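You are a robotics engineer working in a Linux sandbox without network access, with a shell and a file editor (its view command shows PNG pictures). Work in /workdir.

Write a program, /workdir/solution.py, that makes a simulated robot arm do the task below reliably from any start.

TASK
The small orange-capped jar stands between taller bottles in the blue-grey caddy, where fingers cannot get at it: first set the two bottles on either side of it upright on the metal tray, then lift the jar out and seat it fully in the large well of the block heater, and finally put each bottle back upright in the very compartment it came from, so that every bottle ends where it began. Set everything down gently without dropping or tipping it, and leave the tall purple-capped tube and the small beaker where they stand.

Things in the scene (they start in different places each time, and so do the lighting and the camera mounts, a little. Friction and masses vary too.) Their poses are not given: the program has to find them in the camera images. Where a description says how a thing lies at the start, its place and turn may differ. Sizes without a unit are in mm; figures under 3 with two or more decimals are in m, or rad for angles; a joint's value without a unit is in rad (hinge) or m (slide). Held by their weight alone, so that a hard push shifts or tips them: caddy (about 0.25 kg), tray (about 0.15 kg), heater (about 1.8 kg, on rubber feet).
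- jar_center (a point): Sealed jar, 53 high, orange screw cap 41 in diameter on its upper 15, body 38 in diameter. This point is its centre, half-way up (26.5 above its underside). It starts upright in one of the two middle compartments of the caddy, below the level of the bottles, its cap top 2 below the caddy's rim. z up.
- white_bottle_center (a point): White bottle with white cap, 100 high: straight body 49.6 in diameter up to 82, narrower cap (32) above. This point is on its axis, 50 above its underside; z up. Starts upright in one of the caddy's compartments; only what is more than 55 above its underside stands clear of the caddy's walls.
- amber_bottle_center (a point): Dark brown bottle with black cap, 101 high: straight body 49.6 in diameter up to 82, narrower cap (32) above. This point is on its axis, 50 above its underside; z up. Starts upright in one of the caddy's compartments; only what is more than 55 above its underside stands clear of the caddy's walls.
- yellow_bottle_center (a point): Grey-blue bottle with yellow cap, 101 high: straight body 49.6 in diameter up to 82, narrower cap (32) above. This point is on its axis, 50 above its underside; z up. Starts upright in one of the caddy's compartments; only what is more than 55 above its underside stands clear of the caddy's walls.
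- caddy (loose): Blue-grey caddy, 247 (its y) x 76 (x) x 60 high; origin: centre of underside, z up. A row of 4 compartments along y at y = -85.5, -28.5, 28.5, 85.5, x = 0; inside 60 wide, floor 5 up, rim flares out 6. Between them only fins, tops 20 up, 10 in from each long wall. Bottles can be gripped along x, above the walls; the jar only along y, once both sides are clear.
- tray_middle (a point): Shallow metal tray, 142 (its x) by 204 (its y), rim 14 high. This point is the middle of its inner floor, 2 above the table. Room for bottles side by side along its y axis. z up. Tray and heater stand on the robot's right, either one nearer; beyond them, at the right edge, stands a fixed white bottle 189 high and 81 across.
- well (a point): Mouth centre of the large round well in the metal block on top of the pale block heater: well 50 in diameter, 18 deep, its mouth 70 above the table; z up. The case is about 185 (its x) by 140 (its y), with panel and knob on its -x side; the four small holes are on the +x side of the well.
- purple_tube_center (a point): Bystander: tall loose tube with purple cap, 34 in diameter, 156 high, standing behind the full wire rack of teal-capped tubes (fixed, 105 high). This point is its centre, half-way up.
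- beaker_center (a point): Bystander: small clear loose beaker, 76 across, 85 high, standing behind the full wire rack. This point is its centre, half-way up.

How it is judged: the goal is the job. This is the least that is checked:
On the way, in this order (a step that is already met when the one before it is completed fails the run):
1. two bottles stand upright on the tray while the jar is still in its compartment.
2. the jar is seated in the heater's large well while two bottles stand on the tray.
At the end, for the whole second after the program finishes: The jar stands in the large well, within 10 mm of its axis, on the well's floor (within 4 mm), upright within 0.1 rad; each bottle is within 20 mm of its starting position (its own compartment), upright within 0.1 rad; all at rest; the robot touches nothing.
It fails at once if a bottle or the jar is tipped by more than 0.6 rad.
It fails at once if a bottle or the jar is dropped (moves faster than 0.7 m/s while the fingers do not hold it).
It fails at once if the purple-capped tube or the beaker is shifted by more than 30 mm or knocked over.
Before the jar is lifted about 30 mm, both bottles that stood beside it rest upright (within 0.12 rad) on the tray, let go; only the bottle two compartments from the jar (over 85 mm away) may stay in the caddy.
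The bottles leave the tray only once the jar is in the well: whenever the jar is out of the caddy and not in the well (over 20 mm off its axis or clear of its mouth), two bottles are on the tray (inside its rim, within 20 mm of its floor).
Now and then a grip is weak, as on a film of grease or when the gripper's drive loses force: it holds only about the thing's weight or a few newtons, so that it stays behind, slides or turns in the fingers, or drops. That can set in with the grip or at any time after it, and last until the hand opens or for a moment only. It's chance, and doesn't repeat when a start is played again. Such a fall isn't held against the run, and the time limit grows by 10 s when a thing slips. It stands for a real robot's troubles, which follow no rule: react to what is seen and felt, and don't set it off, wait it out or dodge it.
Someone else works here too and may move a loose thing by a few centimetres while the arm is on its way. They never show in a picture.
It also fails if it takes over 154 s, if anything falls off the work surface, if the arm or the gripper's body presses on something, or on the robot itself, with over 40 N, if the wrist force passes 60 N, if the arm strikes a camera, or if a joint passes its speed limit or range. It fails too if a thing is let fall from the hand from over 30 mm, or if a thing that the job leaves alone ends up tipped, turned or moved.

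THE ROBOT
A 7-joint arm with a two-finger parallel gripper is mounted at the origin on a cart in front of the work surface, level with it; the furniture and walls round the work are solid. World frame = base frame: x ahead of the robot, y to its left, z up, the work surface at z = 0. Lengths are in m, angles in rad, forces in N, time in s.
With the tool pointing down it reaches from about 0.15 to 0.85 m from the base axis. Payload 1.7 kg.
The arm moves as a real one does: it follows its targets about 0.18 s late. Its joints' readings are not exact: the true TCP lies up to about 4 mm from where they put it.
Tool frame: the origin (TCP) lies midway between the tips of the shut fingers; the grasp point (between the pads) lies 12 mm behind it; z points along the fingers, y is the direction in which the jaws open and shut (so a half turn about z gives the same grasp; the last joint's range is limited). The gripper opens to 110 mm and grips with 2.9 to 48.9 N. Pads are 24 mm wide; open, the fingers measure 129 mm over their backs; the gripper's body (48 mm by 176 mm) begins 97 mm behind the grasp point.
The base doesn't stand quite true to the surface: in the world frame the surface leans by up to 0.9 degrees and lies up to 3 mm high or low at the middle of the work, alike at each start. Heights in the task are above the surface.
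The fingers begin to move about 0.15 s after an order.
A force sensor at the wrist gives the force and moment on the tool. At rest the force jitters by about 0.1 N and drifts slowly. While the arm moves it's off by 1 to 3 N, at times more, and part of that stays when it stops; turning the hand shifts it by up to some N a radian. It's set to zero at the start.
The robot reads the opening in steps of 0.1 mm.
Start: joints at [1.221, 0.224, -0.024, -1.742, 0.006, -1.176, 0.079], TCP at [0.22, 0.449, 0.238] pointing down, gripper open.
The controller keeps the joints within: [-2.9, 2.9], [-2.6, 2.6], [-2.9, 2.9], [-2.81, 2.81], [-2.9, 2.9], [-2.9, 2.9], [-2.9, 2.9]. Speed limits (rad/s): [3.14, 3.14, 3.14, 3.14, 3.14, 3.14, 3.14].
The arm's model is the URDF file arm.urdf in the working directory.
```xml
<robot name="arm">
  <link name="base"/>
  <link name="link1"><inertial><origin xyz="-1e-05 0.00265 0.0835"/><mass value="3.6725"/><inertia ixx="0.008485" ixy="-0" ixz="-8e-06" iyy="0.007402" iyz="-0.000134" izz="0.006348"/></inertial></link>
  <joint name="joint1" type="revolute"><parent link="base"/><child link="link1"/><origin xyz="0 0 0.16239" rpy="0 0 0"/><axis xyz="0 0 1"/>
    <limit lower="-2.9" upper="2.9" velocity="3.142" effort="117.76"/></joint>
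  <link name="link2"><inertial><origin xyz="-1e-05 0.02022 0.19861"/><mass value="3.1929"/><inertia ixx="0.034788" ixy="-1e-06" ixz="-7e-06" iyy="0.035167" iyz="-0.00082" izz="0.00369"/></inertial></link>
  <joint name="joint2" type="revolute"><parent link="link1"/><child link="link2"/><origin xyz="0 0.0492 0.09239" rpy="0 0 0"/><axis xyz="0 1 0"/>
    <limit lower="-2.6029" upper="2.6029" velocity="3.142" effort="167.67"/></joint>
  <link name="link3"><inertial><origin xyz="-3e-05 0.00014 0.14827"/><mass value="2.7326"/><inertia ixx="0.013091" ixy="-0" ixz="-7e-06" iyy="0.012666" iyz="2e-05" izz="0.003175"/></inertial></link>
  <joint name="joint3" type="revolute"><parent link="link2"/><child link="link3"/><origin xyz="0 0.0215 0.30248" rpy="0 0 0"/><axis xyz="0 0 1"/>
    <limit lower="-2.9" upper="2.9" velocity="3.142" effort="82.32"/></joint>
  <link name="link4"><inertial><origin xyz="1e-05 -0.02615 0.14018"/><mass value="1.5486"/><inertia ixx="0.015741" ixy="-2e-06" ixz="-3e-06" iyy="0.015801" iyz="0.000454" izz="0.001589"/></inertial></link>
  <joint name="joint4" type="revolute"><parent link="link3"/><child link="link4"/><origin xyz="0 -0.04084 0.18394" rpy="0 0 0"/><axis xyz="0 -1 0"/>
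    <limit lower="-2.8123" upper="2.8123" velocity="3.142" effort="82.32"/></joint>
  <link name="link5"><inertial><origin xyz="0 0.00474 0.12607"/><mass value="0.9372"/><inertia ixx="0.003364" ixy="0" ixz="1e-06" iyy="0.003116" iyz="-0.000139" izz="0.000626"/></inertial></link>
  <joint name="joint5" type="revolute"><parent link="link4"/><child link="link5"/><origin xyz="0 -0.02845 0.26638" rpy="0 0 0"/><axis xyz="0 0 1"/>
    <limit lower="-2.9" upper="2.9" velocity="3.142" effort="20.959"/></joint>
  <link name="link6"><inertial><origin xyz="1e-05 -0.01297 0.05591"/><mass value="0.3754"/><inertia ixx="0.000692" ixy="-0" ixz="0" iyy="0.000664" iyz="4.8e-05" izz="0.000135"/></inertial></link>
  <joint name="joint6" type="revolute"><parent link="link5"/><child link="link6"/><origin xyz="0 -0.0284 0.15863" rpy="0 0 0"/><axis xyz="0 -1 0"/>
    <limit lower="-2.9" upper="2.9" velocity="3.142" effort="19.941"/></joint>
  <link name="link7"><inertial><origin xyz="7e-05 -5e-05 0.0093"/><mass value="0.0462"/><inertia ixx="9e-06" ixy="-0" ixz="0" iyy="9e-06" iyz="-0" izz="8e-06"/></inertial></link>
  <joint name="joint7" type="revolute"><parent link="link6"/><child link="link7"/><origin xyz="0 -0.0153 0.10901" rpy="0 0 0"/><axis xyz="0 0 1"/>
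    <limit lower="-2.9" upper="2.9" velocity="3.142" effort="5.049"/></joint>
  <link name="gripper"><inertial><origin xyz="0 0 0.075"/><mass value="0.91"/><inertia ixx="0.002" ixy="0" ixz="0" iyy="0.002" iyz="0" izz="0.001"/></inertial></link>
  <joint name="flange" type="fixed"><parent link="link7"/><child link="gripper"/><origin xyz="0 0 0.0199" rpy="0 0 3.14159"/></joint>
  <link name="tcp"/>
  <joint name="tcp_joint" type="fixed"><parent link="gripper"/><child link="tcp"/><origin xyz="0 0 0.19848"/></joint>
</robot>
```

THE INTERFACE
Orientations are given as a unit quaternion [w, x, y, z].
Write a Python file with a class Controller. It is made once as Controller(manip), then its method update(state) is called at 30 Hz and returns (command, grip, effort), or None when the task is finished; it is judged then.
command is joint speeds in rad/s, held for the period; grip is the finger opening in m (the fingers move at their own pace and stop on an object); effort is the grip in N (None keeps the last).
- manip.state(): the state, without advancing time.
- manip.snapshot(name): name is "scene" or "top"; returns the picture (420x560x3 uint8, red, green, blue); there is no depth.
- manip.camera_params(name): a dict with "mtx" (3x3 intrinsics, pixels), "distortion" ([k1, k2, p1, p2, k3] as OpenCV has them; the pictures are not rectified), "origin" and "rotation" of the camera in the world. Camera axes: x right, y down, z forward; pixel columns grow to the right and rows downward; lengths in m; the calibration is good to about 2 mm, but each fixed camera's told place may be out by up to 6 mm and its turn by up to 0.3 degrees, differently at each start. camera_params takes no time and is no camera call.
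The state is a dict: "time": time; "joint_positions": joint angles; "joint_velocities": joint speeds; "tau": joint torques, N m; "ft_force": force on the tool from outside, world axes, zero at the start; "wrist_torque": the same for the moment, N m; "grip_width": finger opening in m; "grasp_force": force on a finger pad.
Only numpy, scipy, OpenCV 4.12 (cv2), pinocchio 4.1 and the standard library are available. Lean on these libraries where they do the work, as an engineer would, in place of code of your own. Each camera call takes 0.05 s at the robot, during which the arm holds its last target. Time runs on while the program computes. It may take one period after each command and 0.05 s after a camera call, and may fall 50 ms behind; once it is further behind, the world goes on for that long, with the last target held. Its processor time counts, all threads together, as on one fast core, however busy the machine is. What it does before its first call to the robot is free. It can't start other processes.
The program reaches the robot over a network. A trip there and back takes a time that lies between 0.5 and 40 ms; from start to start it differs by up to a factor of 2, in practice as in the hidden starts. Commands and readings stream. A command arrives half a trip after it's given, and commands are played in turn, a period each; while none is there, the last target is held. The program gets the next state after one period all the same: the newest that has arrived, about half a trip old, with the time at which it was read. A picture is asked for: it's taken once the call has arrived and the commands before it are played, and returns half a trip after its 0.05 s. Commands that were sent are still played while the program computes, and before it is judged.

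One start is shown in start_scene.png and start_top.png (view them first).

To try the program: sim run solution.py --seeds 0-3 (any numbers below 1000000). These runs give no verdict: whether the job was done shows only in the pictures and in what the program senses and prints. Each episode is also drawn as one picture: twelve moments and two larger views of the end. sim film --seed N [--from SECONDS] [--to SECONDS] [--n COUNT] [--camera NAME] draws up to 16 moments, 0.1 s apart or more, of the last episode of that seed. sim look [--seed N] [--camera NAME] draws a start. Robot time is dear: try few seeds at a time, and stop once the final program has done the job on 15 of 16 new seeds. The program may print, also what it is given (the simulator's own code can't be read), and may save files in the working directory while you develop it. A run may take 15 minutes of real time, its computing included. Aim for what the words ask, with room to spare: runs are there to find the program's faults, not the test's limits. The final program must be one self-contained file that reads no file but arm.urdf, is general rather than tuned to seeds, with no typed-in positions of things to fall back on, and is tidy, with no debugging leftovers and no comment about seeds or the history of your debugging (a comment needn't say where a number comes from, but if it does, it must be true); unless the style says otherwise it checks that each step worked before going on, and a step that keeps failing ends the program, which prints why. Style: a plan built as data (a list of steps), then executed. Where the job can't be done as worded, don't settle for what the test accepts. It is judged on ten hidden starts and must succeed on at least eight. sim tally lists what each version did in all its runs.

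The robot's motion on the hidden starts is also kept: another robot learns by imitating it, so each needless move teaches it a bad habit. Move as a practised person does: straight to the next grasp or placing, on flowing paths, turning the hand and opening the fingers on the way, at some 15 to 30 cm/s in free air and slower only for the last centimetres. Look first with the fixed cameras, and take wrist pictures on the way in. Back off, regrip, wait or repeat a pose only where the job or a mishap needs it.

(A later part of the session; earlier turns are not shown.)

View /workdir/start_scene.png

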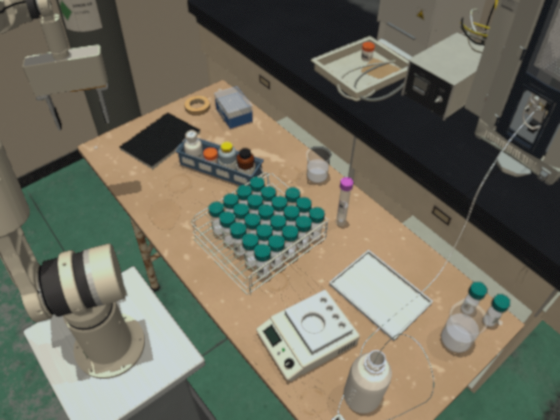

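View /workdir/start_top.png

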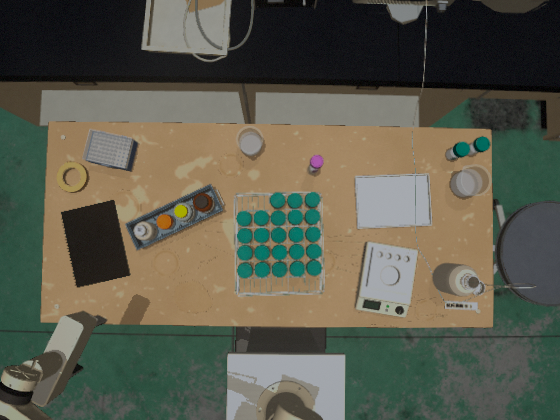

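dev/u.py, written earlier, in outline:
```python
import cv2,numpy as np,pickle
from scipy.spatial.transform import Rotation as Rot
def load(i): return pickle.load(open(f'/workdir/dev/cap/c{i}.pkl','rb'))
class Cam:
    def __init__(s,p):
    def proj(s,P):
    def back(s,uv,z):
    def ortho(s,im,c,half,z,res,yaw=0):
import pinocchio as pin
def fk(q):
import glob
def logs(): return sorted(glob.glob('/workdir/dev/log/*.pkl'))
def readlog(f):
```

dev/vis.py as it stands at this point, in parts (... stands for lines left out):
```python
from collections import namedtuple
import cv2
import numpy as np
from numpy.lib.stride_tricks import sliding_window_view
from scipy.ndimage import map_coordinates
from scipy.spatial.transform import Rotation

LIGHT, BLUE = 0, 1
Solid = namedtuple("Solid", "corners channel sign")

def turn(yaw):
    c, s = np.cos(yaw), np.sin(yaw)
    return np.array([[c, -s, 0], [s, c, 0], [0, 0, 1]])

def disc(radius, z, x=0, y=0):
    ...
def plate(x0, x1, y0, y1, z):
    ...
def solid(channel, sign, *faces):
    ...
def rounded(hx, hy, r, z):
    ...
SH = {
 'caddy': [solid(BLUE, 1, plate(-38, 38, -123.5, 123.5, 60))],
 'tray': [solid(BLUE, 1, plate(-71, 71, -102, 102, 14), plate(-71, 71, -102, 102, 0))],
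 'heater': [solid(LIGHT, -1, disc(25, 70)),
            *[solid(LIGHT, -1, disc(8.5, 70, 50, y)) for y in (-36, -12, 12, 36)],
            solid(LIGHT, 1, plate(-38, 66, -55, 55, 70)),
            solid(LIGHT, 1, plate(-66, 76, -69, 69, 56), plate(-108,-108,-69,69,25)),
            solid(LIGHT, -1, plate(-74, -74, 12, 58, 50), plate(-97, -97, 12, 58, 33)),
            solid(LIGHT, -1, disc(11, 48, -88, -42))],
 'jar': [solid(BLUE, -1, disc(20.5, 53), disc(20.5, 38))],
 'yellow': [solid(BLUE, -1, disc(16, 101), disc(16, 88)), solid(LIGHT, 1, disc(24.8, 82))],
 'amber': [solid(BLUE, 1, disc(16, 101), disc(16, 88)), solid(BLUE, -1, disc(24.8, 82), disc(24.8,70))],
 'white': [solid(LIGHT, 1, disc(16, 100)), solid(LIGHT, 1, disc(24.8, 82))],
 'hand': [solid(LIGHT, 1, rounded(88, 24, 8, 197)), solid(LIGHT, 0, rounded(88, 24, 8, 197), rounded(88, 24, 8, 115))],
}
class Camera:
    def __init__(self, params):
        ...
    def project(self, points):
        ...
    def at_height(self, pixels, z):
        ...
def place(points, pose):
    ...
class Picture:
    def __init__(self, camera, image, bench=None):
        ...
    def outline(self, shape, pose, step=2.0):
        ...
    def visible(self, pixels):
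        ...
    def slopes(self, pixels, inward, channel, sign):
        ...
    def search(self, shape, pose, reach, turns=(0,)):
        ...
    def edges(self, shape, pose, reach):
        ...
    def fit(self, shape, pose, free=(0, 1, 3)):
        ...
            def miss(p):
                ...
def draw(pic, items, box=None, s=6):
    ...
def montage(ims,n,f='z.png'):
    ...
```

```bash
cd /workdir; cat > solution.py <<'E'
"""Clears two bottles from a caddy, seats the jar between them in a heater, and puts them back.

Things are found by fitting their outlines to the pictures. The top camera measures, and is
tied to the arm by sighting the hand at every pause. The scene camera, which can see under the
hand, checks on the way in that the goal has not been moved. Things are set down by touch.

A pose is [x, y, z, yaw]: of a thing's underside, or of the TCP with yaw along the jaws.
"""
from collections import deque, namedtuple
from dataclasses import dataclass, field

import cv2
import numpy as np
import pinocchio as pin
from scipy.ndimage import gaussian_filter1d
from scipy.spatial.transform import Rotation

PERIOD = 1 / 30
ATTEMPTS = 4

FREE_SPEED, CLOSE_SPEED, TOUCH_SPEED = 0.26, 0.12, 0.012
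ACCELERATION, TURN_RATE = 0.55, 1.3
JOINT_SPEED, JOINT7_RANGE = 2.6, 2.72
CORNER_RISE, CORNER_RUN = 0.034, 0.10
HEADROOM = 0.008
OPENING, EFFORT = 0.076, 16.0

COMPARTMENTS = (-0.0855, -0.0285, 0.0285, 0.0855)
TRAY_SPACING, TRAY_ROOM = 0.072, 0.070
RACK_HEIGHT = 0.106
CAP_WIDTH, CAP_HANG, CAP_LENGTH = 0.032, 0.100, 0.019
WELL_PLAY = 0.0065
WORK_AREA = (0.24, 0.82, -0.42, 0.56)
UP = np.array([0, 0, 1.0, 0])


class Mishap(Exception):
    """Something went wrong that another attempt may mend."""


class GiveUp(Exception):
    """The job cannot go on."""


# ---------------------------------------------------------------- shapes

LIGHT, BLUE = 0, 1

# A convex body whose outline shows in a channel: higher inside (+1), lower (-1) or either (0).
Solid = namedtuple("Solid", "corners channel sign")


def turn(yaw):
    return Rotation.from_rotvec([0, 0, yaw]).as_matrix()


def to_world(points, pose):
    return np.asarray(points) @ turn(pose[3]).T + pose[:3]


def to_local(points, pose):
    return (np.asarray(points) - pose[:3]) @ turn(pose[3])


def apart(a, b):
    return np.linalg.norm(a[:2] - b[:2])


def disc(radius, z, x=0, y=0):
    """Points round a level circle given in mm."""
    angle = np.linspace(0, 2 * np.pi, 24, endpoint=False)
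    return np.c_[x + radius * np.cos(angle), y + radius * np.sin(angle), np.full(24, z)] / 1000


def plate(x0, x1, y0, y1, z):
    """Corners of a level rectangle given in mm."""
    return np.array([[x0, y0, z], [x1, y0, z], [x1, y1, z], [x0, y1, z]]) / 1000


def solid(channel, sign, *faces):
    return Solid(np.vstack(faces), channel, sign)


def hand_section(z):
    return np.vstack([disc(8, z, x, y) for x in (-80, 80) for y in (-16, 16)])


HAND = [solid(LIGHT, 1, hand_section(197.5)),
        solid(LIGHT, 0, hand_section(197.5), hand_section(115))]
CADDY = [solid(BLUE, 1, plate(-38, 38, -123.5, 123.5, 60)),
         solid(BLUE, 1, plate(-38, 38, -123.5, 123.5, 60), plate(-32, 32, -117, 117, 0))]
TRAY = [solid(BLUE, 1, plate(-71, 71, -102, 102, 14), plate(-71, 71, -102, 102, 0))]
HEATER = [solid(LIGHT, -1, disc(25, 70)),                                              # well
          *(solid(LIGHT, -1, disc(8, 70, 50, y)) for y in (-36, -12, 12, 36)),         # holes
          solid(LIGHT, 1, plate(-37, 65, -55, 55, 70)),                                # block
          solid(LIGHT, 1, plate(-60, 77, -68, 68, 53), plate(-104, 0, -68, 68, 29)),   # case
          solid(LIGHT, -1, plate(-73, -73, 8, 52, 46), plate(-95, -95, 8, 52, 37)),    # display
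          solid(LIGHT, -1, disc(11, 45, -86.5, -45))]                                  # knob
JAR = [solid(BLUE, -1, disc(20.5, 53), disc(20.5, 38))]
BODY, CAP = (disc(24.8, 0), disc(24.8, 82)), (disc(16, 88), disc(16, 101))
BOTTLES = {
    "yellow bottle": [solid(BLUE, -1, *CAP), solid(LIGHT, 1, CAP[1]), solid(LIGHT, 0, *BODY)],
    "amber bottle": [solid(BLUE, 1, *CAP), solid(BLUE, -1, disc(24.8, 50), BODY[1]),
                     solid(LIGHT, -1, *BODY)],
    "white bottle": [solid(LIGHT, 1, disc(16, 100)), solid(LIGHT, 0, *BODY)],
}


@dataclass(eq=False)
class Thing:
    name: str
    shape: list
    height: float
    floor: float = 0.0          # of a holder: the height at which things stand in it
    width: float = 0.0          # of an item: its width between the pads
    hang: float = 0.0           # of an item: how far its underside hangs below the fingertips
    pose: np.ndarray = None     # as the top camera has it
    holder: "Thing" = None
    missed: int = 0             # looks in a row that should have shown it and did not
    scene_offset: np.ndarray = field(default_factory=lambda: np.zeros(4))


# ---------------------------------------------------------------- pictures

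Match = namedtuple("Match", "pose support")


class Camera:
    def __init__(self, params):
        self.mtx, self.distortion = np.array(params["mtx"]), np.array(params["distortion"])
        self.origin = np.array(params["origin"])
        self.rotation = Rotation.from_quat(params["rotation"], scalar_first=True).as_matrix()

    def project(self, points):
        local = (np.reshape(points, (-1, 3)) - self.origin) @ self.rotation
        zero = np.zeros(3)
        return cv2.projectPoints(local, zero, zero, self.mtx, self.distortion)[0][:, 0]

    def at_height(self, pixels, z):
        pixels = np.reshape(pixels, (-1, 1, 2)).astype(float)
        flat = cv2.undistortPoints(pixels, self.mtx, self.distortion)[:, 0]
        rays = np.c_[flat, np.ones(len(flat))] @ self.rotation.T
        return self.origin + rays * (z - self.origin[2]) / rays[:, 2:]

    def pixels_per_metre(self, point):
        return self.mtx[0, 0] / max((point - self.origin) @ self.rotation[:, 2], 0.2)


class Picture:
    """A camera picture with its colours taken relative to those of the work surface."""

    def __init__(self, camera, image):
        self.camera = camera
        self.area = np.zeros(image.shape[:2], np.uint8)
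        corners = camera.project(plate(*np.multiply(WORK_AREA, 1000), 0))
        cv2.fillConvexPoly(self.area, corners.astype(np.int32), 1)
        surface = np.median(image[::6, ::6][self.area[::6, ::6] > 0], axis=0)
        self.red, self.green, self.blue = (
            plane.astype(np.float32) / float(level) for plane, level in zip(cv2.split(image), surface))
        self.channels = {LIGHT: 0.4 * (self.red + self.green) + 0.2 * self.blue,
                         BLUE: 2 * (self.blue - self.red) / (self.blue + self.red + 0.4)}

    def teal(self):
        return (self.green > 1.8 * self.red + 0.1) & (self.green > 0.65 * self.blue)

    def hide(self, mask):
        """Leaves the masked pixels out of every later fit."""
        for channel in self.channels.values():
            channel[mask] = np.nan

    def densest(self, mask, z):
        """Where on the plane at height z the mask is densest, or None if it is nearly empty."""
        density = cv2.GaussianBlur((mask * self.area).astype(np.float32), (0, 0), 4)
        _, peak, _, pixel = cv2.minMaxLoc(density)
        return self.camera.at_height(pixel, z)[0] if peak > 0.3 else None

    def outline(self, shape, pose, spacing):
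        """Points along a shape's outline, with their inward normals in the picture."""
        rows = []
        for corners, channel, sign in shape:
            pixels = self.camera.project(to_world(corners, pose))
            ring = cv2.convexHull(pixels.astype(np.float32), returnPoints=False)[:, 0]
            ring = np.r_[ring, ring[0]]
            sides = np.diff(pixels[ring], axis=0)
            lengths = np.linalg.norm(sides, axis=1)
            run = np.r_[0, np.cumsum(lengths)]
            at = np.arange(spacing / 2, run[-1], spacing)
            side = np.searchsorted(run, at) - 1
            rows.append(np.column_stack([*(np.interp(at, run, c) for c in corners[ring].T),
                                         sides[side, ::-1] * [-1, 1] / lengths[side, None],
                                         np.tile([channel, sign], (len(at), 1))]))
        rows = np.vstack(rows)
        return rows[:, :3], rows[:, 3:5], rows[:, 5:]

    def contrast(self, pixels, inward, kinds):
        """Contrast across outline point i if it lay at pixels[i, j]; NaN where hidden."""
        result = np.zeros(pixels.shape[:2], np.float32)
        for key, channel in self.channels.items():
            rows = kinds[:, 0] == key
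            if rows.any():
                inner, outer = (
                    cv2.remap(channel, (pixels[rows] + step * inward[rows, None]).astype(np.float32),
                              None, cv2.INTER_LINEAR, borderValue=np.nan) for step in (0.75, -0.75))
                result[rows] = inner - outer
        sign = kinds[:, 1:].astype(np.float32)
        return np.where(sign == 0, np.abs(result), result * sign)

    def exposure(self, shape, pose):
        """The share of a shape's outline that is not hidden."""
        points, inward, kinds = self.outline(shape, pose, 4)
        pixels = self.camera.project(to_world(points, pose))
        return np.isfinite(self.contrast(pixels[:, None], inward, kinds)).mean()

    def search(self, shape, pose, reach, turns=(0,)):
        """The best match within reach of a pose and over the given turns."""
        count = round(reach / 0.003)
        shifts = 0.003 * np.mgrid[-count:count + 1, -count:count + 1].reshape(2, -1).T
        shifts = shifts[np.linalg.norm(shifts, axis=1) <= reach]
        found = []
        for yaw in turns:
            trial = pose + [0, 0, 0, yaw]
            points, inward, kinds = self.outline(shape, trial, 4)
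            world = to_world(points, trial)
            pixels = self.camera.project(world)
            slopes = np.stack([self.camera.project(world + 0.01 * axis) - pixels
                               for axis in np.eye(3)[:2]], axis=1) / 0.01
            contrast = self.contrast(pixels[:, None] + shifts @ slopes, inward, kinds)
            score = np.nansum(np.tanh(contrast / 0.15), axis=0) / len(points)
            found.append((score.max(), trial + [*shifts[score.argmax()], 0, 0]))
        return self.fit(shape, max(found, key=lambda entry: entry[0])[1], turning=len(turns) > 1)

    def fit(self, shape, pose, turning=False):
        """Pulls a nearly right pose onto the edges; support is the share of outline they bear out."""
        pose = pose.copy()
        free = [0, 1, 3] if turning else [0, 1]
        points, inward, kinds = self.outline(shape, pose, 2)

        def across(trial):
            return (self.camera.project(to_world(points, trial)) * inward).sum(1)

        slopes = np.column_stack([across(pose + 1e-3 * axis) - across(pose)
                                  for axis in np.eye(4)[free]]) / 1e-3
        for reach in (3, 2, 1.5):
            offsets = np.arange(-reach, reach + 0.1, 0.25)
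            pixels = self.camera.project(to_world(points, pose))
            contrast = self.contrast(pixels[:, None] + offsets[:, None] * inward[:, None], inward, kinds)
            shown = np.isfinite(contrast).all(1)
            contrast = gaussian_filter1d(np.nan_to_num(contrast), 1.2, axis=1)
            edge, strength = offsets[contrast.argmax(1)], contrast.max(1)
            weight = shown * (np.abs(edge) < reach) * (strength > 0.05) * np.tanh(strength / 0.15)
            miss = edge
            for _ in range(5):
                robust = np.sqrt(weight / (1 + (3 * miss / reach) ** 2))
                move = np.linalg.lstsq(slopes * robust[:, None], edge * robust, rcond=0.01)[0]
                miss = edge - slopes @ move
            pose[free] += move
        return Match(pose, weight[np.abs(miss) < 0.8].sum() / max(shown.sum(), 0.5 * len(shown)))


# ---------------------------------------------------------------- the arm

class Arm:
    """Kinematics with the tool pointing down and joint 3 left still."""

    DOWN = np.array([[0, 1, 0], [1, 0, 0], [0, 0, -1.0]])
    MOVING = [0, 1, 3, 4, 5, 6]
    LINK_RADII = {2: 0.075, 3: 0.075, 4: 0.06, 5: 0.045, 6: 0.035}
    JOINT_RADII = {4: 0.10, 6: 0.085}

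    def __init__(self):
        self.model = pin.buildModelFromUrdf("arm.urdf")
        self.data = self.model.createData()
        self.tcp = self.model.getFrameId("tcp")

    def pose(self, joints):
        pin.framesForwardKinematics(self.model, self.data, joints)
        frame = self.data.oMf[self.tcp]
        return np.r_[frame.translation, np.arctan2(frame.rotation[1, 1], frame.rotation[0, 1])]

    def solve(self, pose, joints):
        joints, rotation = joints.copy(), turn(pose[3]) @ self.DOWN
        for _ in range(3):
            jacobian = pin.computeFrameJacobian(self.model, self.data, joints, self.tcp,
                                                pin.LOCAL_WORLD_ALIGNED)[:, self.MOVING]
            frame = pin.updateFramePlacement(self.model, self.data, self.tcp)
            error = np.r_[pose[:3] - frame.translation, pin.log3(rotation @ frame.rotation.T)]
            joints[self.MOVING] += np.linalg.solve(jacobian.T @ jacobian + 1e-5 * np.eye(6),
                                                   jacobian.T @ error)
        return np.clip(joints, self.model.lowerPositionLimit + 0.03, self.model.upperPositionLimit - 0.03)

    def silhouette(self, picture, joints, opening, hang):
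        """A generous mask of the arm, its hand and what hangs from the hand."""
        camera, mask = picture.camera, np.zeros_like(picture.area)
        pose = self.pose(joints)
        origins = [placement.translation for placement in self.data.oMi]
        capsules = [(origins[i], origins[i + 1], radius) for i, radius in self.LINK_RADII.items()]
        capsules += [(origins[i], origins[i], radius) for i, radius in self.JOINT_RADII.items()]
        for a, b, radius in capsules:
            ends = camera.project([a, b]).astype(int).tolist()
            cv2.line(mask, *ends, 1, int(2 * radius * camera.pixels_per_metre((a + b) / 2)))
        jaw = 500 * opening
        boxes = [(-94, 94, 30, 100, 225), (jaw - 4, jaw + 14, 16, -4, 110), (-jaw - 14, 4 - jaw, 16, -4, 110)]
        if hang:
            boxes.append((-27, 27, 27, -1000 * hang - 4, 40))
        for x0, x1, half, *levels in boxes:
            corners = np.vstack([plate(x0, x1, -half, half, z) for z in levels])
            pixels = camera.project(to_world(corners, pose)).astype(np.int32)
            cv2.fillConvexPoly(mask, cv2.convexHull(pixels), 1)
        return mask > 0


def arch(start, goal, cruise):
    """Points from start up to the cruising height, across and down to goal, with round corners."""
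    corners = [start, np.r_[goal[:2], cruise], goal]
    if start[2] < cruise:
        corners.insert(1, np.r_[start[:2], cruise])
    t = np.linspace(0, 1, 40)[:, None]
    points = [start]
    for before, corner, after in zip(corners, corners[1:], corners[2:]):
        legs = []
        for leg in (before - corner, after - corner):
            length = np.linalg.norm(leg) + 1e-9
            legs.append(leg * (min(CORNER_RUN / length, 0.5) if leg[:2].any()
                               else min(CORNER_RISE / length, 1)))
        points += list(corner + (1 - t) ** 2 * legs[0] + t ** 2 * legs[1])
    return np.array(points + [goal])


def timed(points, yaws, end_speed):
    """Poses a period apart along a path, within the limits on speed, acceleration and turning."""
    run = np.r_[0, np.cumsum(np.linalg.norm(np.diff(points, axis=0), axis=1))] + 1e-7 * np.arange(len(points))
    along, step = np.linspace(0, run[-1], int(run[-1] / 0.002) + 4, retstep=True)
    path = np.column_stack([np.interp(along, run, c) for c in points.T])
    level = np.r_[0, np.cumsum(np.linalg.norm(np.diff(path[:, :2], axis=0), axis=1) + 0.02 * step)]
    share = level / level[-1]
    yaw = yaws[0] + (yaws[1] - yaws[0]) * share ** 2 * (3 - 2 * share)
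    heading = gaussian_filter1d(np.gradient(path, step, axis=0), 3, axis=0, mode="nearest")
    curvature = np.linalg.norm(np.gradient(heading, step, axis=0), axis=1)
    speed = np.minimum(FREE_SPEED, np.sqrt(1.3 * ACCELERATION / (curvature + 1e-6)))
    speed = np.minimum(speed, TURN_RATE / (np.abs(np.gradient(yaw, step)) + 1e-6))
    speed[0], speed[-1] = 0, min(speed[-1], end_speed)
    for i in range(1, len(speed)):
        speed[i] = min(speed[i], np.sqrt(speed[i - 1] ** 2 + 2 * ACCELERATION * step))
    for i in reversed(range(len(speed) - 1)):
        speed[i] = min(speed[i], np.sqrt(speed[i + 1] ** 2 + 2 * ACCELERATION * step))
    times = np.r_[0, np.cumsum(2 * step / (speed[1:] + speed[:-1]))]
    ticks = np.linspace(0, times[-1], int(times[-1] / PERIOD) + 2)[1:]
    return np.column_stack([np.interp(ticks, times, c) for c in (*path.T, yaw)])


# ---------------------------------------------------------------- what is where

class Bench:
    """The things on the work surface, kept up to date from the pictures."""

    REACH, TURNS = 0.051, (-0.24, -0.12, 0, 0.12, 0.24)
    SEEN = 0.25     # the least support that counts as a sighting

    def __init__(self):
        self.caddy = Thing("caddy", CADDY, 0.060, floor=0.005)
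        self.tray = Thing("tray", TRAY, 0.014, floor=0.002)
        self.heater = Thing("heater", HEATER, 0.070, floor=0.052)
        self.tube = Thing("purple tube", [], 0.156)
        self.jar = Thing("jar", JAR, 0.053, width=0.041, hang=0.026)
        self.bottles = [Thing(name, shape, 0.101, width=0.0496, hang=0.063) for name, shape in BOTTLES.items()]
        self.holders = [self.caddy, self.tray, self.heater]
        self.items = [self.jar, *self.bottles]
        self.row = {}           # compartment number -> the item that started there
        self.rack = None        # outline of the rack's caps
        self.sightings = []     # (pose of the hand, the top camera's error there, support)

    def contents(self, holder):
        return [item for item in self.items if item.holder is holder]

    def camera_error(self, pose):
        """Where the top camera puts things near pose, less where the arm's joints put them."""
        if not self.sightings:
            return np.zeros(4)
        weights = [support ** 2 / (0.1 ** 2 + apart(pose, at) ** 2) for at, _, support in self.sightings]
        return np.average([error for _, error, _ in self.sightings], axis=0, weights=weights)

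    def sight_hand(self, top, hand):
        expected, reach = hand + self.camera_error(hand), 0.006 if self.sightings else 0.021
        match = top.search(HAND, expected, reach)
        if match.support > self.SEEN and apart(match.pose, expected) < reach:
            self.sightings.append((hand, match.pose - hand, match.support))

    def survey(self, top):
        """Finds everything from scratch."""
        self.find_tube(top)
        self.find_rack(top)
        self.find_caddy(top)
        self.find_tray_and_heater(top)

    def find_tube(self, top):
        purple = (top.blue > 1.8 * top.green + 0.1) & (top.red > 1.2 * top.green)
        cap = top.densest(purple, self.tube.height)
        if cap is not None:
            self.tube.pose = np.r_[cap[:2], 0, 0]

    def find_rack(self, top):
        caps = cv2.morphologyEx(top.teal() * top.area, cv2.MORPH_CLOSE, np.ones((7, 7), np.uint8))
        blobs = cv2.findContours(caps, cv2.RETR_EXTERNAL, cv2.CHAIN_APPROX_SIMPLE)[0]
        if not blobs:
            raise GiveUp("the rack is not in sight")
        hull = cv2.convexHull(max(blobs, key=cv2.contourArea))
        self.rack = top.camera.at_height(hull, RACK_HEIGHT)[:, :2].astype(np.float32)

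    def find_caddy(self, top):
        orange = (top.red > 0.55) & (top.green < 0.8 * top.red) & (top.blue < 0.5 * top.red)
        cap = top.densest(orange, self.caddy.floor + self.jar.height)
        if cap is None:
            raise GiveUp("the jar is not in sight")
        match = top.search(CADDY, np.r_[cap[:2], 0, 0], 0.039, np.arange(-1.5, 1.6, 0.075))
        if match.support < 0.5:
            raise GiveUp("the caddy is not in sight")
        self.caddy.pose = match.pose
        spots = [self.spot(self.caddy, y) for y in COMPARTMENTS]
        self.row[min((1, 2), key=lambda number: apart(spots[number], cap))] = self.jar
        for bottle in self.bottles:     # the white one comes last and takes what is left
            vacant = [number for number in range(4) if number not in self.row]
            self.row[max(vacant, key=lambda number: top.fit(bottle.shape, spots[number]).support)] = bottle
        for number, item in self.row.items():
            item.pose, item.holder = spots[number], self.caddy

    def find_tray_and_heater(self, top):
        """They are the two broadest pale patches on the robot's right."""
        pale = ((top.channels[BLUE] > 0.15) & ~top.teal()) * top.area
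        depth = cv2.distanceTransform(cv2.medianBlur(pale, 5), cv2.DIST_L2, 5)
        places = []
        while len(places) < 2 and depth.max() > 10:
            pixel = cv2.minMaxLoc(depth)[3]
            cv2.circle(depth, pixel, 48, 0, -1)
            point = top.camera.at_height(pixel, 0.03)[0]
            if point[1] < 0:
                places.append(np.r_[point[:2], 0, 0])
        if len(places) < 2:
            raise GiveUp("the tray and the heater are not both in sight")
        turns = np.arange(-0.5, 0.55, 0.1)
        trays = [top.search(TRAY, place, self.REACH, turns) for place in places]
        which = int(trays[1].support > trays[0].support)
        for thing, match in ((self.tray, trays[which]),
                             (self.heater, top.search(HEATER, places[1 - which], self.REACH, turns))):
            if match.support < self.SEEN:
                raise GiveUp(f"the {thing.name} is not in sight")
            thing.pose = match.pose

    def spot(self, holder, y):
        """The pose of a thing standing in a holder at y on its middle line."""
        return np.r_[to_world([0, y, holder.floor], holder.pose), holder.pose[3]]

    def scene_shape(self, thing):
        """Seen from the side, the caddy is known by what stands in it as well as by its walls."""
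        shape = list(thing.shape)
        if thing is self.caddy:
            for item in self.contents(thing):
                shift = to_local(item.pose[:3], thing.pose)
                shape += [part._replace(corners=part.corners + shift) for part in item.shape[:2]]
        return shape

    def shift(self, thing, pose):
        """Gives a thing a new pose; what stands in it goes along."""
        for item in self.contents(thing):
            item.pose = np.r_[to_world(to_local(item.pose[:3], thing.pose), pose), pose[3]]
        thing.pose = pose

    def follow(self, thing, shape, picture, expected):
        """The match at the expected pose, unless there is a clearly better one close by."""
        turning = thing in self.holders
        here = picture.fit(shape, expected, turning)
        there = picture.search(shape, expected, self.REACH, self.TURNS if turning else (0,))
        taken = not turning and any(
            apart(there.pose - expected + thing.pose, other.pose) < 0.04
            for other in self.items if other is not thing)
        return there if there.support > 1.15 * here.support and not taken else here

    def review(self, top, scene):
        """Updates all that the top camera has a clear view of, and notes how the other sees it."""
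        self.find_tube(top)
        for thing in self.holders + self.items:
            if thing.holder is self.caddy or top.exposure(thing.shape, thing.pose) < 0.85:
                continue
            match = self.follow(thing, thing.shape, top, thing.pose)
            thing.missed = 0 if match.support > self.SEEN else thing.missed + 1
            if thing.missed:
                continue
            if thing in self.holders or apart(match.pose, thing.pose) > 0.004:
                self.shift(thing, match.pose)
            shape = self.scene_shape(thing)
            if scene.exposure(shape, thing.pose) > 0.6:
                match = scene.search(shape, thing.pose + thing.scene_offset, 0.009 if thing.scene_offset.any() else 0.021,
                                     (-0.02, 0.02) if thing in self.holders else (0,))
                if match.support > self.SEEN:
                    thing.scene_offset = match.pose - thing.pose

    def glance(self, scene, thing):
        """Follows a thing in the scene camera alone; tells whether it has been moved."""
        if thing.holder is self.caddy:
            thing = self.caddy
        match = self.follow(thing, self.scene_shape(thing), scene, thing.pose + thing.scene_offset)
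        pose = match.pose - thing.scene_offset
        moved = match.support > self.SEEN and (apart(pose, thing.pose) > 0.006
                                               or abs(pose[3] - thing.pose[3]) > 0.08)
        if moved:
            print(f"the {thing.name} has moved by {1000 * apart(pose, thing.pose):.0f} mm")
            self.shift(thing, pose)
        return moved

    def footing(self, item, camera, pose):
        """The holder and the true pose of an item that the camera matched at pose."""
        pixel = camera.project(pose[:3] + [0, 0, item.height])

        def at(z):
            return np.r_[camera.at_height(pixel, z + item.height)[0, :2], z, 0]

        if item is self.jar and apart(at(self.heater.floor), self.heater.pose) < WELL_PLAY + 0.001:
            return self.heater, at(self.heater.floor)
        for holder, half in ((self.caddy, (0.02, 0.105)), (self.tray, (0.05, 0.082))):
            if (np.abs(to_local(at(holder.floor)[:3], holder.pose)[:2]) < half).all():
                return holder, at(holder.floor) + [0, 0, 0, holder.pose[3]]
        if (np.abs(to_local(at(self.heater.height)[:3], self.heater.pose)[:2]) < 0.06).all():
            return None, at(self.heater.height)
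        on_rack = cv2.pointPolygonTest(self.rack, at(RACK_HEIGHT)[:2].tolist(), True) > -0.01
        return None, at(RACK_HEIGHT if on_rack else 0)

    def find_fallen(self, item, top, scene, near):
        """Looks for an item standing somewhere near where it was lost; both cameras must agree."""
        for other in self.items:
            if other is not item:
                mask = np.zeros_like(top.area)
                pixel = top.camera.project(other.pose[:3] + [0, 0, other.height - 0.01])[0]
                top.hide(cv2.circle(mask, pixel.astype(int).tolist(), 9, 1, -1) > 0)
        offset = min(self.holders, key=lambda holder: apart(holder.pose, near)).scene_offset * [1, 1, 0, 0]
        found = []
        for x, y in 0.07 * np.mgrid[-1:2, -1:2].reshape(2, -1).T:
            match = top.search(item.shape, np.r_[near[:2] + [x, y], 0, 0], self.REACH)
            holder, pose = self.footing(item, top.camera, match.pose)
            above, aside = top.fit(item.shape, pose), scene.search(item.shape, pose + offset, 0.006)
            found.append((above.support + aside.support, holder, above.pose, aside.pose))
        support, holder, pose, scene_pose = max(found, key=lambda entry: entry[0])
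        if support < 0.8:
            return False
        item.holder, item.pose, item.scene_offset, item.missed = holder, pose, scene_pose - pose, 0
        return True

    def tallest_between(self, start, goal, carried):
        """The height of the tallest thing near the straight way from start to goal."""
        way = np.linspace(start[:2], goal[:2], 30)
        heights = [RACK_HEIGHT, self.tube.height * (self.tube.pose is None)]
        for thing in [self.tube, *self.items]:
            if thing is not carried and thing.pose is not None:
                if np.linalg.norm(way - thing.pose[:2], axis=1).min() < 0.11:
                    heights.append(thing.pose[2] + thing.height)
        return max(heights)

    def clear_height(self, holder, *items):
        """The lowest height at which it is safe to move sideways over a holder and items."""
        tops = [item.pose[2] + item.height + HEADROOM for item in items]
        if holder is not None:
            tops += [item.pose[2] + item.height + HEADROOM for item in self.contents(holder)]
            tops.append(holder.height + 0.03)
        return max(tops)


# ---------------------------------------------------------------- the job

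# Move item to y on holder's middle line, provided that every (item, holder) in needs is so.
Step = namedtuple("Step", "item holder y needs")


def make_plan(bench):
    middle = next(number for number, item in bench.row.items() if item is bench.jar)
    first, second = bench.row[middle - 1], bench.row[middle + 1]
    jar_waiting, jar_seated = [(bench.jar, bench.caddy)], [(bench.jar, bench.heater)]
    return [
        Step(first, bench.tray, -TRAY_SPACING / 2, jar_waiting),
        Step(second, bench.tray, TRAY_SPACING / 2, jar_waiting),
        Step(bench.jar, bench.heater, 0, [(first, bench.tray), (second, bench.tray)]),
        Step(second, bench.caddy, COMPARTMENTS[middle + 1], jar_seated),
        Step(first, bench.caddy, COMPARTMENTS[middle - 1], jar_seated),
    ]


class Controller:
    """Runs the plan. Methods that take time are generators that yield once a period."""

    def __init__(self, manip):
        self.manip, self.arm, self.bench = manip, Arm(), Bench()
        self.cameras = {name: Camera(manip.camera_params(name)) for name in ("top", "scene")}
        self.state = None
        self.joints = None      # the joint targets sent so far
        self.aim = None         # the pose that the TCP is told to take
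        self.opening = OPENING
        self.held = None        # the item in the hand
        self.hang = 0.0         # how far it hangs below the fingertips
        self.least_grip = None  # (width, force) below which the grip counts as failing
        self.pushes = deque(maxlen=9)
        self.job = self.run()

    def update(self, state):
        self.state = state
        self.pushes.append(state["ft_force"][2])
        if self.joints is None:
            self.joints = np.array(state["joint_positions"])
            self.aim = self.arm.pose(self.joints)
        try:
            next(self.job)
        except StopIteration:
            return None
        except GiveUp as reason:
            print(f"stopped: {reason}")
            return None
        speeds = (self.arm.solve(self.aim, self.joints) - self.joints) / PERIOD
        speeds /= max(1, np.abs(speeds).max() / JOINT_SPEED)
        self.joints = self.joints + speeds * PERIOD
        return speeds, self.opening, EFFORT

    def run(self):
        self.look(first=True)
        plan = make_plan(self.bench)
        for step in plan:
            yield from self.execute(step)
        last = plan[-1]
        yield from self.rise(self.bench.clear_height(last.holder) + 0.02)
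        yield from self.pause(0.2)
        self.look()
        self.require([(step.item, step.holder) for step in plan[-3:]])
        print("done")

    def execute(self, step):
        for _ in range(ATTEMPTS):
            origin = Step(step.item, step.item.holder, None, [])
            try:
                yield from self.pick(step)
                yield from self.put(step)
            except Mishap as mishap:
                print(f"{step.item.name}: {mishap}")
                yield from self.recover(step, origin)
            if self.arrived(step):
                return
        raise GiveUp(f"the {step.item.name} did not get to the {step.holder.name} in {ATTEMPTS} attempts")

    def require(self, needs):
        for item, holder in needs:
            if item.holder is not holder or item.missed > 1:
                raise GiveUp(f"the {item.name} is not standing in the {holder.name}")

    def arrived(self, step):
        tolerance = 0.05 if step.holder is self.bench.tray else 0.012
        return step.item.holder is step.holder and apart(step.item.pose, self.destination(step)) < tolerance

    def destination(self, step):
        """Where a step's item is to stand; a step without y means where it stood last."""
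        if step.y is None:
            return step.item.pose
        y, bench = step.y, self.bench
        if step.holder is bench.tray:
            for other in bench.contents(bench.tray):
                if other is not step.item:
                    taken = to_local(other.pose[:3], bench.tray.pose)[1]
                    if abs(y - taken) < TRAY_SPACING:
                        sides = (taken - TRAY_SPACING, taken + TRAY_SPACING)
                        y = np.clip(min(sides, key=abs), -TRAY_ROOM, TRAY_ROOM)
        pose = bench.spot(step.holder, y)
        if step.holder is bench.heater:
            pose[3] = bench.tray.pose[3]    # any turn suits the well; the next grasp is on the tray
        return pose

    # ------------------------------------------------------------ sensing

    def hand(self):
        return self.arm.pose(self.state["joint_positions"])

    def snapshot(self, name):
        image = self.manip.snapshot(name)
        self.state = self.manip.state()
        return Picture(self.cameras[name], image)

    def hide_arm(self, picture, hang):
        picture.hide(self.arm.silhouette(picture, self.state["joint_positions"], self.state["grip_width"], hang))
        return picture

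    def side_view(self, hang):
        scene = self.hide_arm(self.snapshot("scene"), hang)
        scene.hide(cv2.dilate(scene.teal().astype(np.uint8), np.ones((5, 5), np.uint8)) > 0)
        return scene

    def look(self, hang=0.0, first=False):
        """Looks with both cameras while the arm is still."""
        scene, top = self.side_view(hang), self.snapshot("top")
        self.bench.sight_hand(top, self.hand())
        if first:
            self.bench.survey(top)
        self.bench.review(self.hide_arm(top, hang), scene)
        return top, scene

    def touched(self, speed):
        """Whether the upward force has just jumped by more than moving at this speed explains."""
        return self.pushes[-1] - np.median(self.pushes) > 1.5 + 28 * speed

    # ------------------------------------------------------------ moving

    def tick(self):
        yield
        if self.least_grip is not None:
            width, force = self.least_grip
            if self.state["grip_width"] < width:
                raise Mishap("it is slipping out of the fingers")
            if self.state["grasp_force"] < force:
                raise Mishap("the grip has lost its force")

    def pause(self, seconds):
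        for _ in range(round(seconds / PERIOD)):
            yield from self.tick()

    def wait_for(self, condition, seconds):
        end = self.state["time"] + seconds
        while not condition() and self.state["time"] < end:
            yield from self.tick()
        return condition()

    def trace(self, points, yaw, end_speed=0.0):
        for pose in timed(np.array(points), (self.aim[3], yaw), end_speed):
            self.aim = pose
            yield from self.tick()

    def rise(self, z):
        if z > self.aim[2]:
            yield from self.trace([self.aim[:3], [*self.aim[:2], z]], self.aim[3])

    def hand_pose(self, pose, z):
        """The arm's pose at height z over a seen pose, with the nearer of the two equal turns."""
        goal = pose - self.bench.camera_error(pose)
        swing = np.arctan2(goal[1], goal[0]) - np.arctan2(self.aim[1], self.aim[0])
        turns = goal[3] - self.aim[3] + np.pi * np.arange(-3, 4)
        allowed = turns[np.abs(self.joints[6] + swing - turns) < JOINT7_RANGE]
        return np.r_[goal[:2], z, self.aim[3] + min(allowed, key=abs)]

    def travel(self, goal, end_speed=0.0):
        """Takes the hand to goal: directly if it is already over it, else in an arch."""
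        if apart(self.aim, goal) < 0.06 and self.aim[2] > goal[2] - 0.015:
            yield from self.trace([self.aim[:3], goal[:3]], goal[3])
        elif apart(self.aim, goal) < 0.06:
            yield from self.rise(goal[2])
            yield from self.trace([self.aim[:3], goal[:3]], goal[3])
        else:
            tallest = self.bench.tallest_between(self.aim, goal, self.held)
            cruise = max(tallest + self.hang + HEADROOM, goal[2]) + CORNER_RISE
            yield from self.trace(arch(self.aim[:3], goal[:3], cruise), goal[3], end_speed)

    def approach(self, thing, goal):
        """Comes in over goal(), following thing if a last glance shows that it was moved."""
        for _ in range(ATTEMPTS):
            yield from self.travel(goal(), CLOSE_SPEED)
            if not self.bench.glance(self.side_view(self.hang), thing):
                return
        raise GiveUp(f"the {thing.name} does not stay in one place")

    def lower(self, z, least_speed, beyond=0.0):
        """Descends, slowing towards z, until beyond it or touching; gives the height of a touch."""
        while self.aim[2] > z - beyond:
            speed = np.clip(3.5 * (self.aim[2] - z - 0.001), least_speed, CLOSE_SPEED)
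            self.aim = self.aim - UP * min(speed * PERIOD, self.aim[2] - z + beyond + 1e-9)
            yield from self.tick()
            if self.touched(speed):
                self.aim[2] = self.hand()[2]
                return self.aim[2]
        return None

    # ------------------------------------------------------------ handling

    def pick(self, step):
        item, bench = step.item, self.bench

        def goal():
            along_row = item is bench.jar and item.holder is bench.caddy
            pose = item.pose + [0, 0, 0, np.pi / 2 * along_row]
            return self.hand_pose(pose, bench.clear_height(item.holder, item))

        yield from self.approach(item, goal)
        z = item.pose[2] + item.hang
        touch = yield from self.lower(z, 0.04)
        if touch is not None and touch > z + 0.006:
            raise Mishap("the fingers met something on the way down")
        yield from self.pause(0.1)
        self.opening = 0.0
        yield from self.pause(0.15)
        self.look(item.hang)
        firm = yield from self.wait_for(lambda: self.state["grasp_force"] > 0.7 * EFFORT, 0.5)
        if not firm or abs(self.state["grip_width"] - item.width) > 0.004:
            raise Mishap("the fingers did not close firmly on it")
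        self.require(step.needs)
        self.held, self.hang, item.holder = item, item.hang, None
        self.least_grip = (self.state["grip_width"] - 0.004, 0.5 * EFFORT)

    def put(self, step, slack=0.007):
        """Sets the held item down; it may hang up to slack less far than is assumed."""
        item, holder, bench = step.item, step.holder, self.bench
        nudge = np.zeros(4)

        def goal():
            clear = bench.clear_height(holder) if holder else self.destination(step)[2] + 0.03
            return self.hand_pose(self.destination(step) + nudge, clear + self.hang)

        if step.y is None and apart(self.aim, goal()) < 0.003:
            floor, touch = item.pose[2], None
            yield from self.lower(floor + self.hang, TOUCH_SPEED, slack)
            yield from self.release(step, floor)
            return
        for _ in range(ATTEMPTS):
            if holder:
                yield from self.approach(holder, goal)
            else:
                yield from self.travel(goal())
            floor = self.destination(step)[2]
            touch = yield from self.lower(floor + self.hang, TOUCH_SPEED, slack)
            early = 0.0 if touch is None else touch - self.hang - floor
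            if holder is bench.heater and early > 0.009:
                miss = self.miss_of_well()
                if miss is None:
                    break
                nudge -= miss
            elif early < 0.026:
                break
            print(f"{item.name}: it met something {1000 * early:.0f} mm above its place")
        else:
            raise GiveUp(f"the {item.name} cannot be set down")
        yield from self.release(step, floor + (early if abs(early) < 0.006 else 0))

    def miss_of_well(self):
        """How far the held jar is off the well if it is on the rim; None if it only hangs low."""
        heater, scene = self.bench.heater, self.side_view(0)
        self.bench.glance(scene, heater)
        axis = heater.pose + heater.scene_offset
        if apart(scene.search(JAR, axis + UP * heater.floor, 0.03).pose, axis) < WELL_PLAY:
            return None
        return (scene.search(JAR, axis + UP * heater.height, 0.03).pose - axis) * [1, 1, 0, 0]

    def release(self, step, z):
        item, hang = step.item, self.hang
        item.pose = np.r_[(self.aim + self.bench.camera_error(self.aim))[:2], z, self.destination(step)[3]]
        item.holder, item.missed = step.holder, 0
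        if step.holder:
            item.scene_offset = step.holder.scene_offset * [1, 1, 0, 0]
        self.let_go()
        yield from self.pause(0.1)
        self.look(hang)
        yield from self.fingers_open()

    def let_go(self):
        self.held, self.hang, self.least_grip, self.opening = None, 0.0, None, OPENING

    def fingers_open(self):
        if not (yield from self.wait_for(lambda: self.state["grip_width"] > OPENING - 0.012, 2.0)):
            raise GiveUp("the fingers do not open")

    def recover(self, step, origin):
        """After a mishap, leaves the hand empty and the item standing in a known place."""
        item, near = step.item, self.hand()
        if self.held is None:
            self.let_go()
            yield from self.fingers_open()
            return
        self.least_grip = None
        for _ in range(2):
            yield from self.fingers_still()
            width = self.state["grip_width"]
            if width < CAP_WIDTH - 0.006:
                break
            by_cap = item is not self.bench.jar and width < item.width - 0.004
            self.hang, self.least_grip = CAP_HANG if by_cap else item.hang, (width - 0.004, -np.inf)
            nearer = min((origin, step), key=lambda end: apart(self.aim, self.destination(end)))
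            try:
                yield from self.put(nearer, slack=0.007 + CAP_LENGTH * by_cap)
                return
            except Mishap as mishap:
                print(f"{item.name}: {mishap}")
                near, self.least_grip = self.hand(), None
        self.let_go()
        yield from self.fingers_open()
        if apart(near, self.hand_pose(item.pose, 0)) < 0.005 and near[2] < item.pose[2] + item.height + 0.02:
            item.holder = origin.holder     # it stayed behind
        else:
            yield from self.seek(item, near)

    def fingers_still(self):
        widths = deque(maxlen=4)

        def steady():
            widths.append(self.state["grip_width"])
            return len(widths) == widths.maxlen and np.ptp(widths) < 0.0005

        yield from self.wait_for(steady, 1.0)

    def seek(self, item, near):
        """Draws the hand back out of the cameras' way and finds an item that has fallen."""
        inward = self.aim[:2] * min(0.2 / np.linalg.norm(self.aim[:2]), 0.42)
        yield from self.travel(np.r_[self.aim[:2] - inward, max(self.aim[2], 0.23), self.aim[3]])
        for _ in range(ATTEMPTS):
            yield from self.pause(0.3)
            if self.bench.find_fallen(item, *self.look(), near):
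                return
        raise GiveUp(f"the {item.name} fell and is not to be seen standing upright")
E
cd dev; cat > t7.py <<'E'
import os,sys,time;os.chdir('/workdir');sys.path.insert(0,'/workdir')
from solution import *
from u import load,readlog,logs
np.set_printoptions(precision=1,suppress=True,linewidth=220)
class Fake:
    def __init__(s,P): s.P=P
    def camera_params(s,c): return s.P[c]
    def snapshot(s,c): return s.im[c]
    def state(s): return s.st
if __name__=='__main__':
  for i in range(24):
    d=load(i);m=Fake({c:d[c+'_p'] for c in ('top','scene')});m.im={c:d[c][0] for c in m.P};m.st=d['state']
    C=Controller(m);t=time.process_time();top,scene=C.look(first=True);t=time.process_time()-t;b=C.bench
    print(i,'%.2f'%t,''.join(b.row[k].name[0] for k in range(4)),b.tube.pose[:2]*1e3,len(b.sightings),*['%s %.2f %.2f %s'%(h.name[0],top.fit(h.shape,h.pose).support,scene.fit(b.scene_shape(h),h.pose+h.scene_offset).support,h.scene_offset[[0,1,3]]*[1e3,1e3,100]) for h in b.holders],b.rack.min(0)*1e3,b.rack.max(0)*1e3)
E
OMP_NUM_THREADS=1 python3 t7.py
```

```text
0 0.40 wjya [669.  -39.3] 1 c 0.94 0.55 [-3.9  3.3 -0.5] t 0.90 0.52 [-3.   1.1 -0.1] h 0.65 0.68 [-6.6 -2.6 -1. ] [365.1 -79.9] [579.7 134.7]
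1 0.38 ayjw [632.4 -75. ] 1 c 0.98 0.48 [ 6.6 -6.1 -0.2] t 0.91 0.73 [ 6.8 -6.5  0. ] h 0.70 0.71 [ 5.4 -9.5 -0.6] [357.2 -72.1] [572.8 139.5]
2 0.34 ajwy [666.3  -7.3] 1 c 0.93 0.53 [-8.2  4.2 -0.2] t 0.93 0.64 [-6.   6.5  0.1] h 0.80 0.67 [-8.8  2.3 -0.2] [365.5 -79.6] [581.8 134.4]
3 0.37 wyja [672.3 -59.1] 1 c 0.99 0.40 [-2.   2.6 -0.5] t 0.89 0.73 [ 1.2  6.6 -0.2] h 0.71 0.72 [-2.   3.4 -0.3] [361.1 -86.1] [576.8 127.5]
4 0.37 ywja [636.5 -27.5] 1 c 0.99 0.60 [-1.6  1.   1.1] t 0.94 0.78 [5.  0.2 1. ] h 0.63 0.63 [-1.3 -5.5 -0. ] [356.1 -77.5] [570.9 136.2]
5 0.34 wjay [641.  -3.] 1 c 0.99 0.42 [-2.9  0.7  0.5] t 0.96 0.81 [5.5 1.3 0.9] h 0.65 0.59 [ 0.5 -5.  -0.5] [361.7 -79.4] [576.6 133.7]
6 0.36 yjwa [636.5  -8.7] 1 c 0.98 0.40 [ 2.3  7.4 -0.6] t 0.76 0.73 [3.7 7.6 0.1] h 0.74 0.74 [ 2.   4.8 -1. ] [361.5 -81.2] [576.7 130.2]
7 0.37 ayjw [652.  -27.1] 1 c 1.00 0.57 [-4.8  0.7  0.1] t 0.94 0.76 [-5.3  1.9  0.1] h 0.75 0.68 [-8.6 -2.5 -1.1] [364.2 -80.1] [579.9 133.8]
8 0.36 yjwa [708.6 -65. ] 1 c 0.90 0.49 [-8.7  5.6  0.4] t 0.92 0.57 [-8.3  3.9  0.5] h 0.76 0.62 [-8.5  1.2 -0.5] [366.9 -77.9] [583.8 135.8]
9 0.37 wyja [681.3 -65.3] 1 c 0.99 0.52 [ 5.1  0.1 -0.1] t 0.96 0.84 [11.   3.4  0.6] h 0.66 0.60 [ 5.5 -2.3 -0.9] [359.7 -82.2] [576.8 131.2]
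10 0.36 yajw [651.9 -26.1] 1 c 0.98 0.49 [ 4.8  6.7 -0.2] t 0.92 0.72 [4.4 2.1 0.1] h 0.74 0.72 [ 3.8 -0.3 -0.8] [363.2 -76. ] [577.4 134.7]
11 0.36 wajy [680.8 -30. ] 1 c 0.99 0.63 [-1.4 -2.9 -0.1] t 0.90 0.64 [ 0.7 -0.2 -0.2] h 0.84 0.71 [-1.4 -3.5 -0.7] [353.6 -81.3] [568.4 132.9]
12 0.36 wjya [684.8  -0.3] 1 c 0.99 0.45 [-2.  -9.   0.1] t 0.93 0.77 [ 4.3 -5.5  0.7] h 0.63 0.62 [ -0.7 -11.1  -0.3] [362.6 -74.2] [575.6 137.6]
13 0.37 yjwa [651.6 -36.9] 1 c 0.98 0.44 [-4.4 -1.2 -1.3] t 0.83 0.67 [-3.4  0.1 -0.3] h 0.78 0.78 [-5.2 -2.8 -0.5] [364.8 -78.4] [581.5 134.2]
14 0.38 wajy [690.5 -10.8] 1 c 0.95 0.45 [ 2.   2.6 -0.3] t 0.91 0.71 [ 1.8  2.  -0.2] h 0.78 0.69 [ 0.2 -1.3 -1. ] [357.9 -73.7] [574.8 139.3]
15 0.36 yajw [673.  -89.9] 1 c 0.98 0.61 [ 3.  -3.6 -0.8] t 0.91 0.73 [ 2.3 -3.9 -0.7] h 0.65 0.68 [-2.2 -7.4 -1.2] [360.7 -76.7] [575.4 135.7]
16 0.39 wjya [707.6 -35.6] 1 c 0.99 0.40 [ 7.   7.6 -1.1] t 0.94 0.60 [ 6.6 10.8 -0.4] h 0.75 0.65 [ 3.6  5.7 -1.2] [356.8 -84.3] [574.9 128.7]
17 0.37 yjaw [683.8 -88.5] 1 c 0.99 0.54 [3.7 1.7 0.3] t 0.94 0.75 [9.1 2.5 0.7] h 0.68 0.64 [ 4.4 -3.5 -0.4] [355.  -76.9] [571.9 136.1]
18 0.40 wyja [686.  -43.6] 1 c 0.99 0.49 [ 1.8 -5.9 -0.8] t 0.94 0.70 [ 3.1 -7.4 -0.1] h 0.68 0.65 [ -1.7 -11.2  -0.8] [365.  -73.2] [578.7 138.6]
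19 0.39 yajw [679.  -28.1] 1 c 0.97 0.49 [-14.2  -6.4  -0. ] t 0.93 0.72 [-11.6  -5.7   0.3] h 0.73 0.68 [-13.2  -9.2  -0.4] [365.6 -72.2] [580.8 141.1]
20 0.40 wjya [682.7 -60.8] 1 c 0.98 0.60 [0.1 4.7 0.1] t 0.75 0.58 [ 0.6 -0.   0.3] h 0.76 0.61 [-0.1 -1.9 -0.8] [365.3 -75.2] [581.  139.4]
21 0.41 wjya [621.5 -12.7] 1 c 0.99 0.49 [ 4.7  4.6 -1.1] t 0.61 0.55 [ 4.3  7.3 -0.2] h 0.75 0.59 [ 2.3  2.5 -1. ] [359.1 -85.7] [576.1 127.4]
22 0.38 yajw [702.4 -36.2] 1 c 0.81 0.39 [ -6.4 -10.2  -0. ] t 0.94 0.75 [-4.1  3.   0.4] h 0.73 0.66 [-7.8 -0.  -0.3] [360.4 -81.8] [576.3 131.1]
23 0.36 wjay [704.  -62.9] 1 c 0.99 0.61 [-1.6  5.6  0.4] t 0.93 0.66 [1.  5.8 0.6] h 0.90 0.75 [-2.5  0.4 -0.4] [363.8 -82.3] [578.4 130.5]
```

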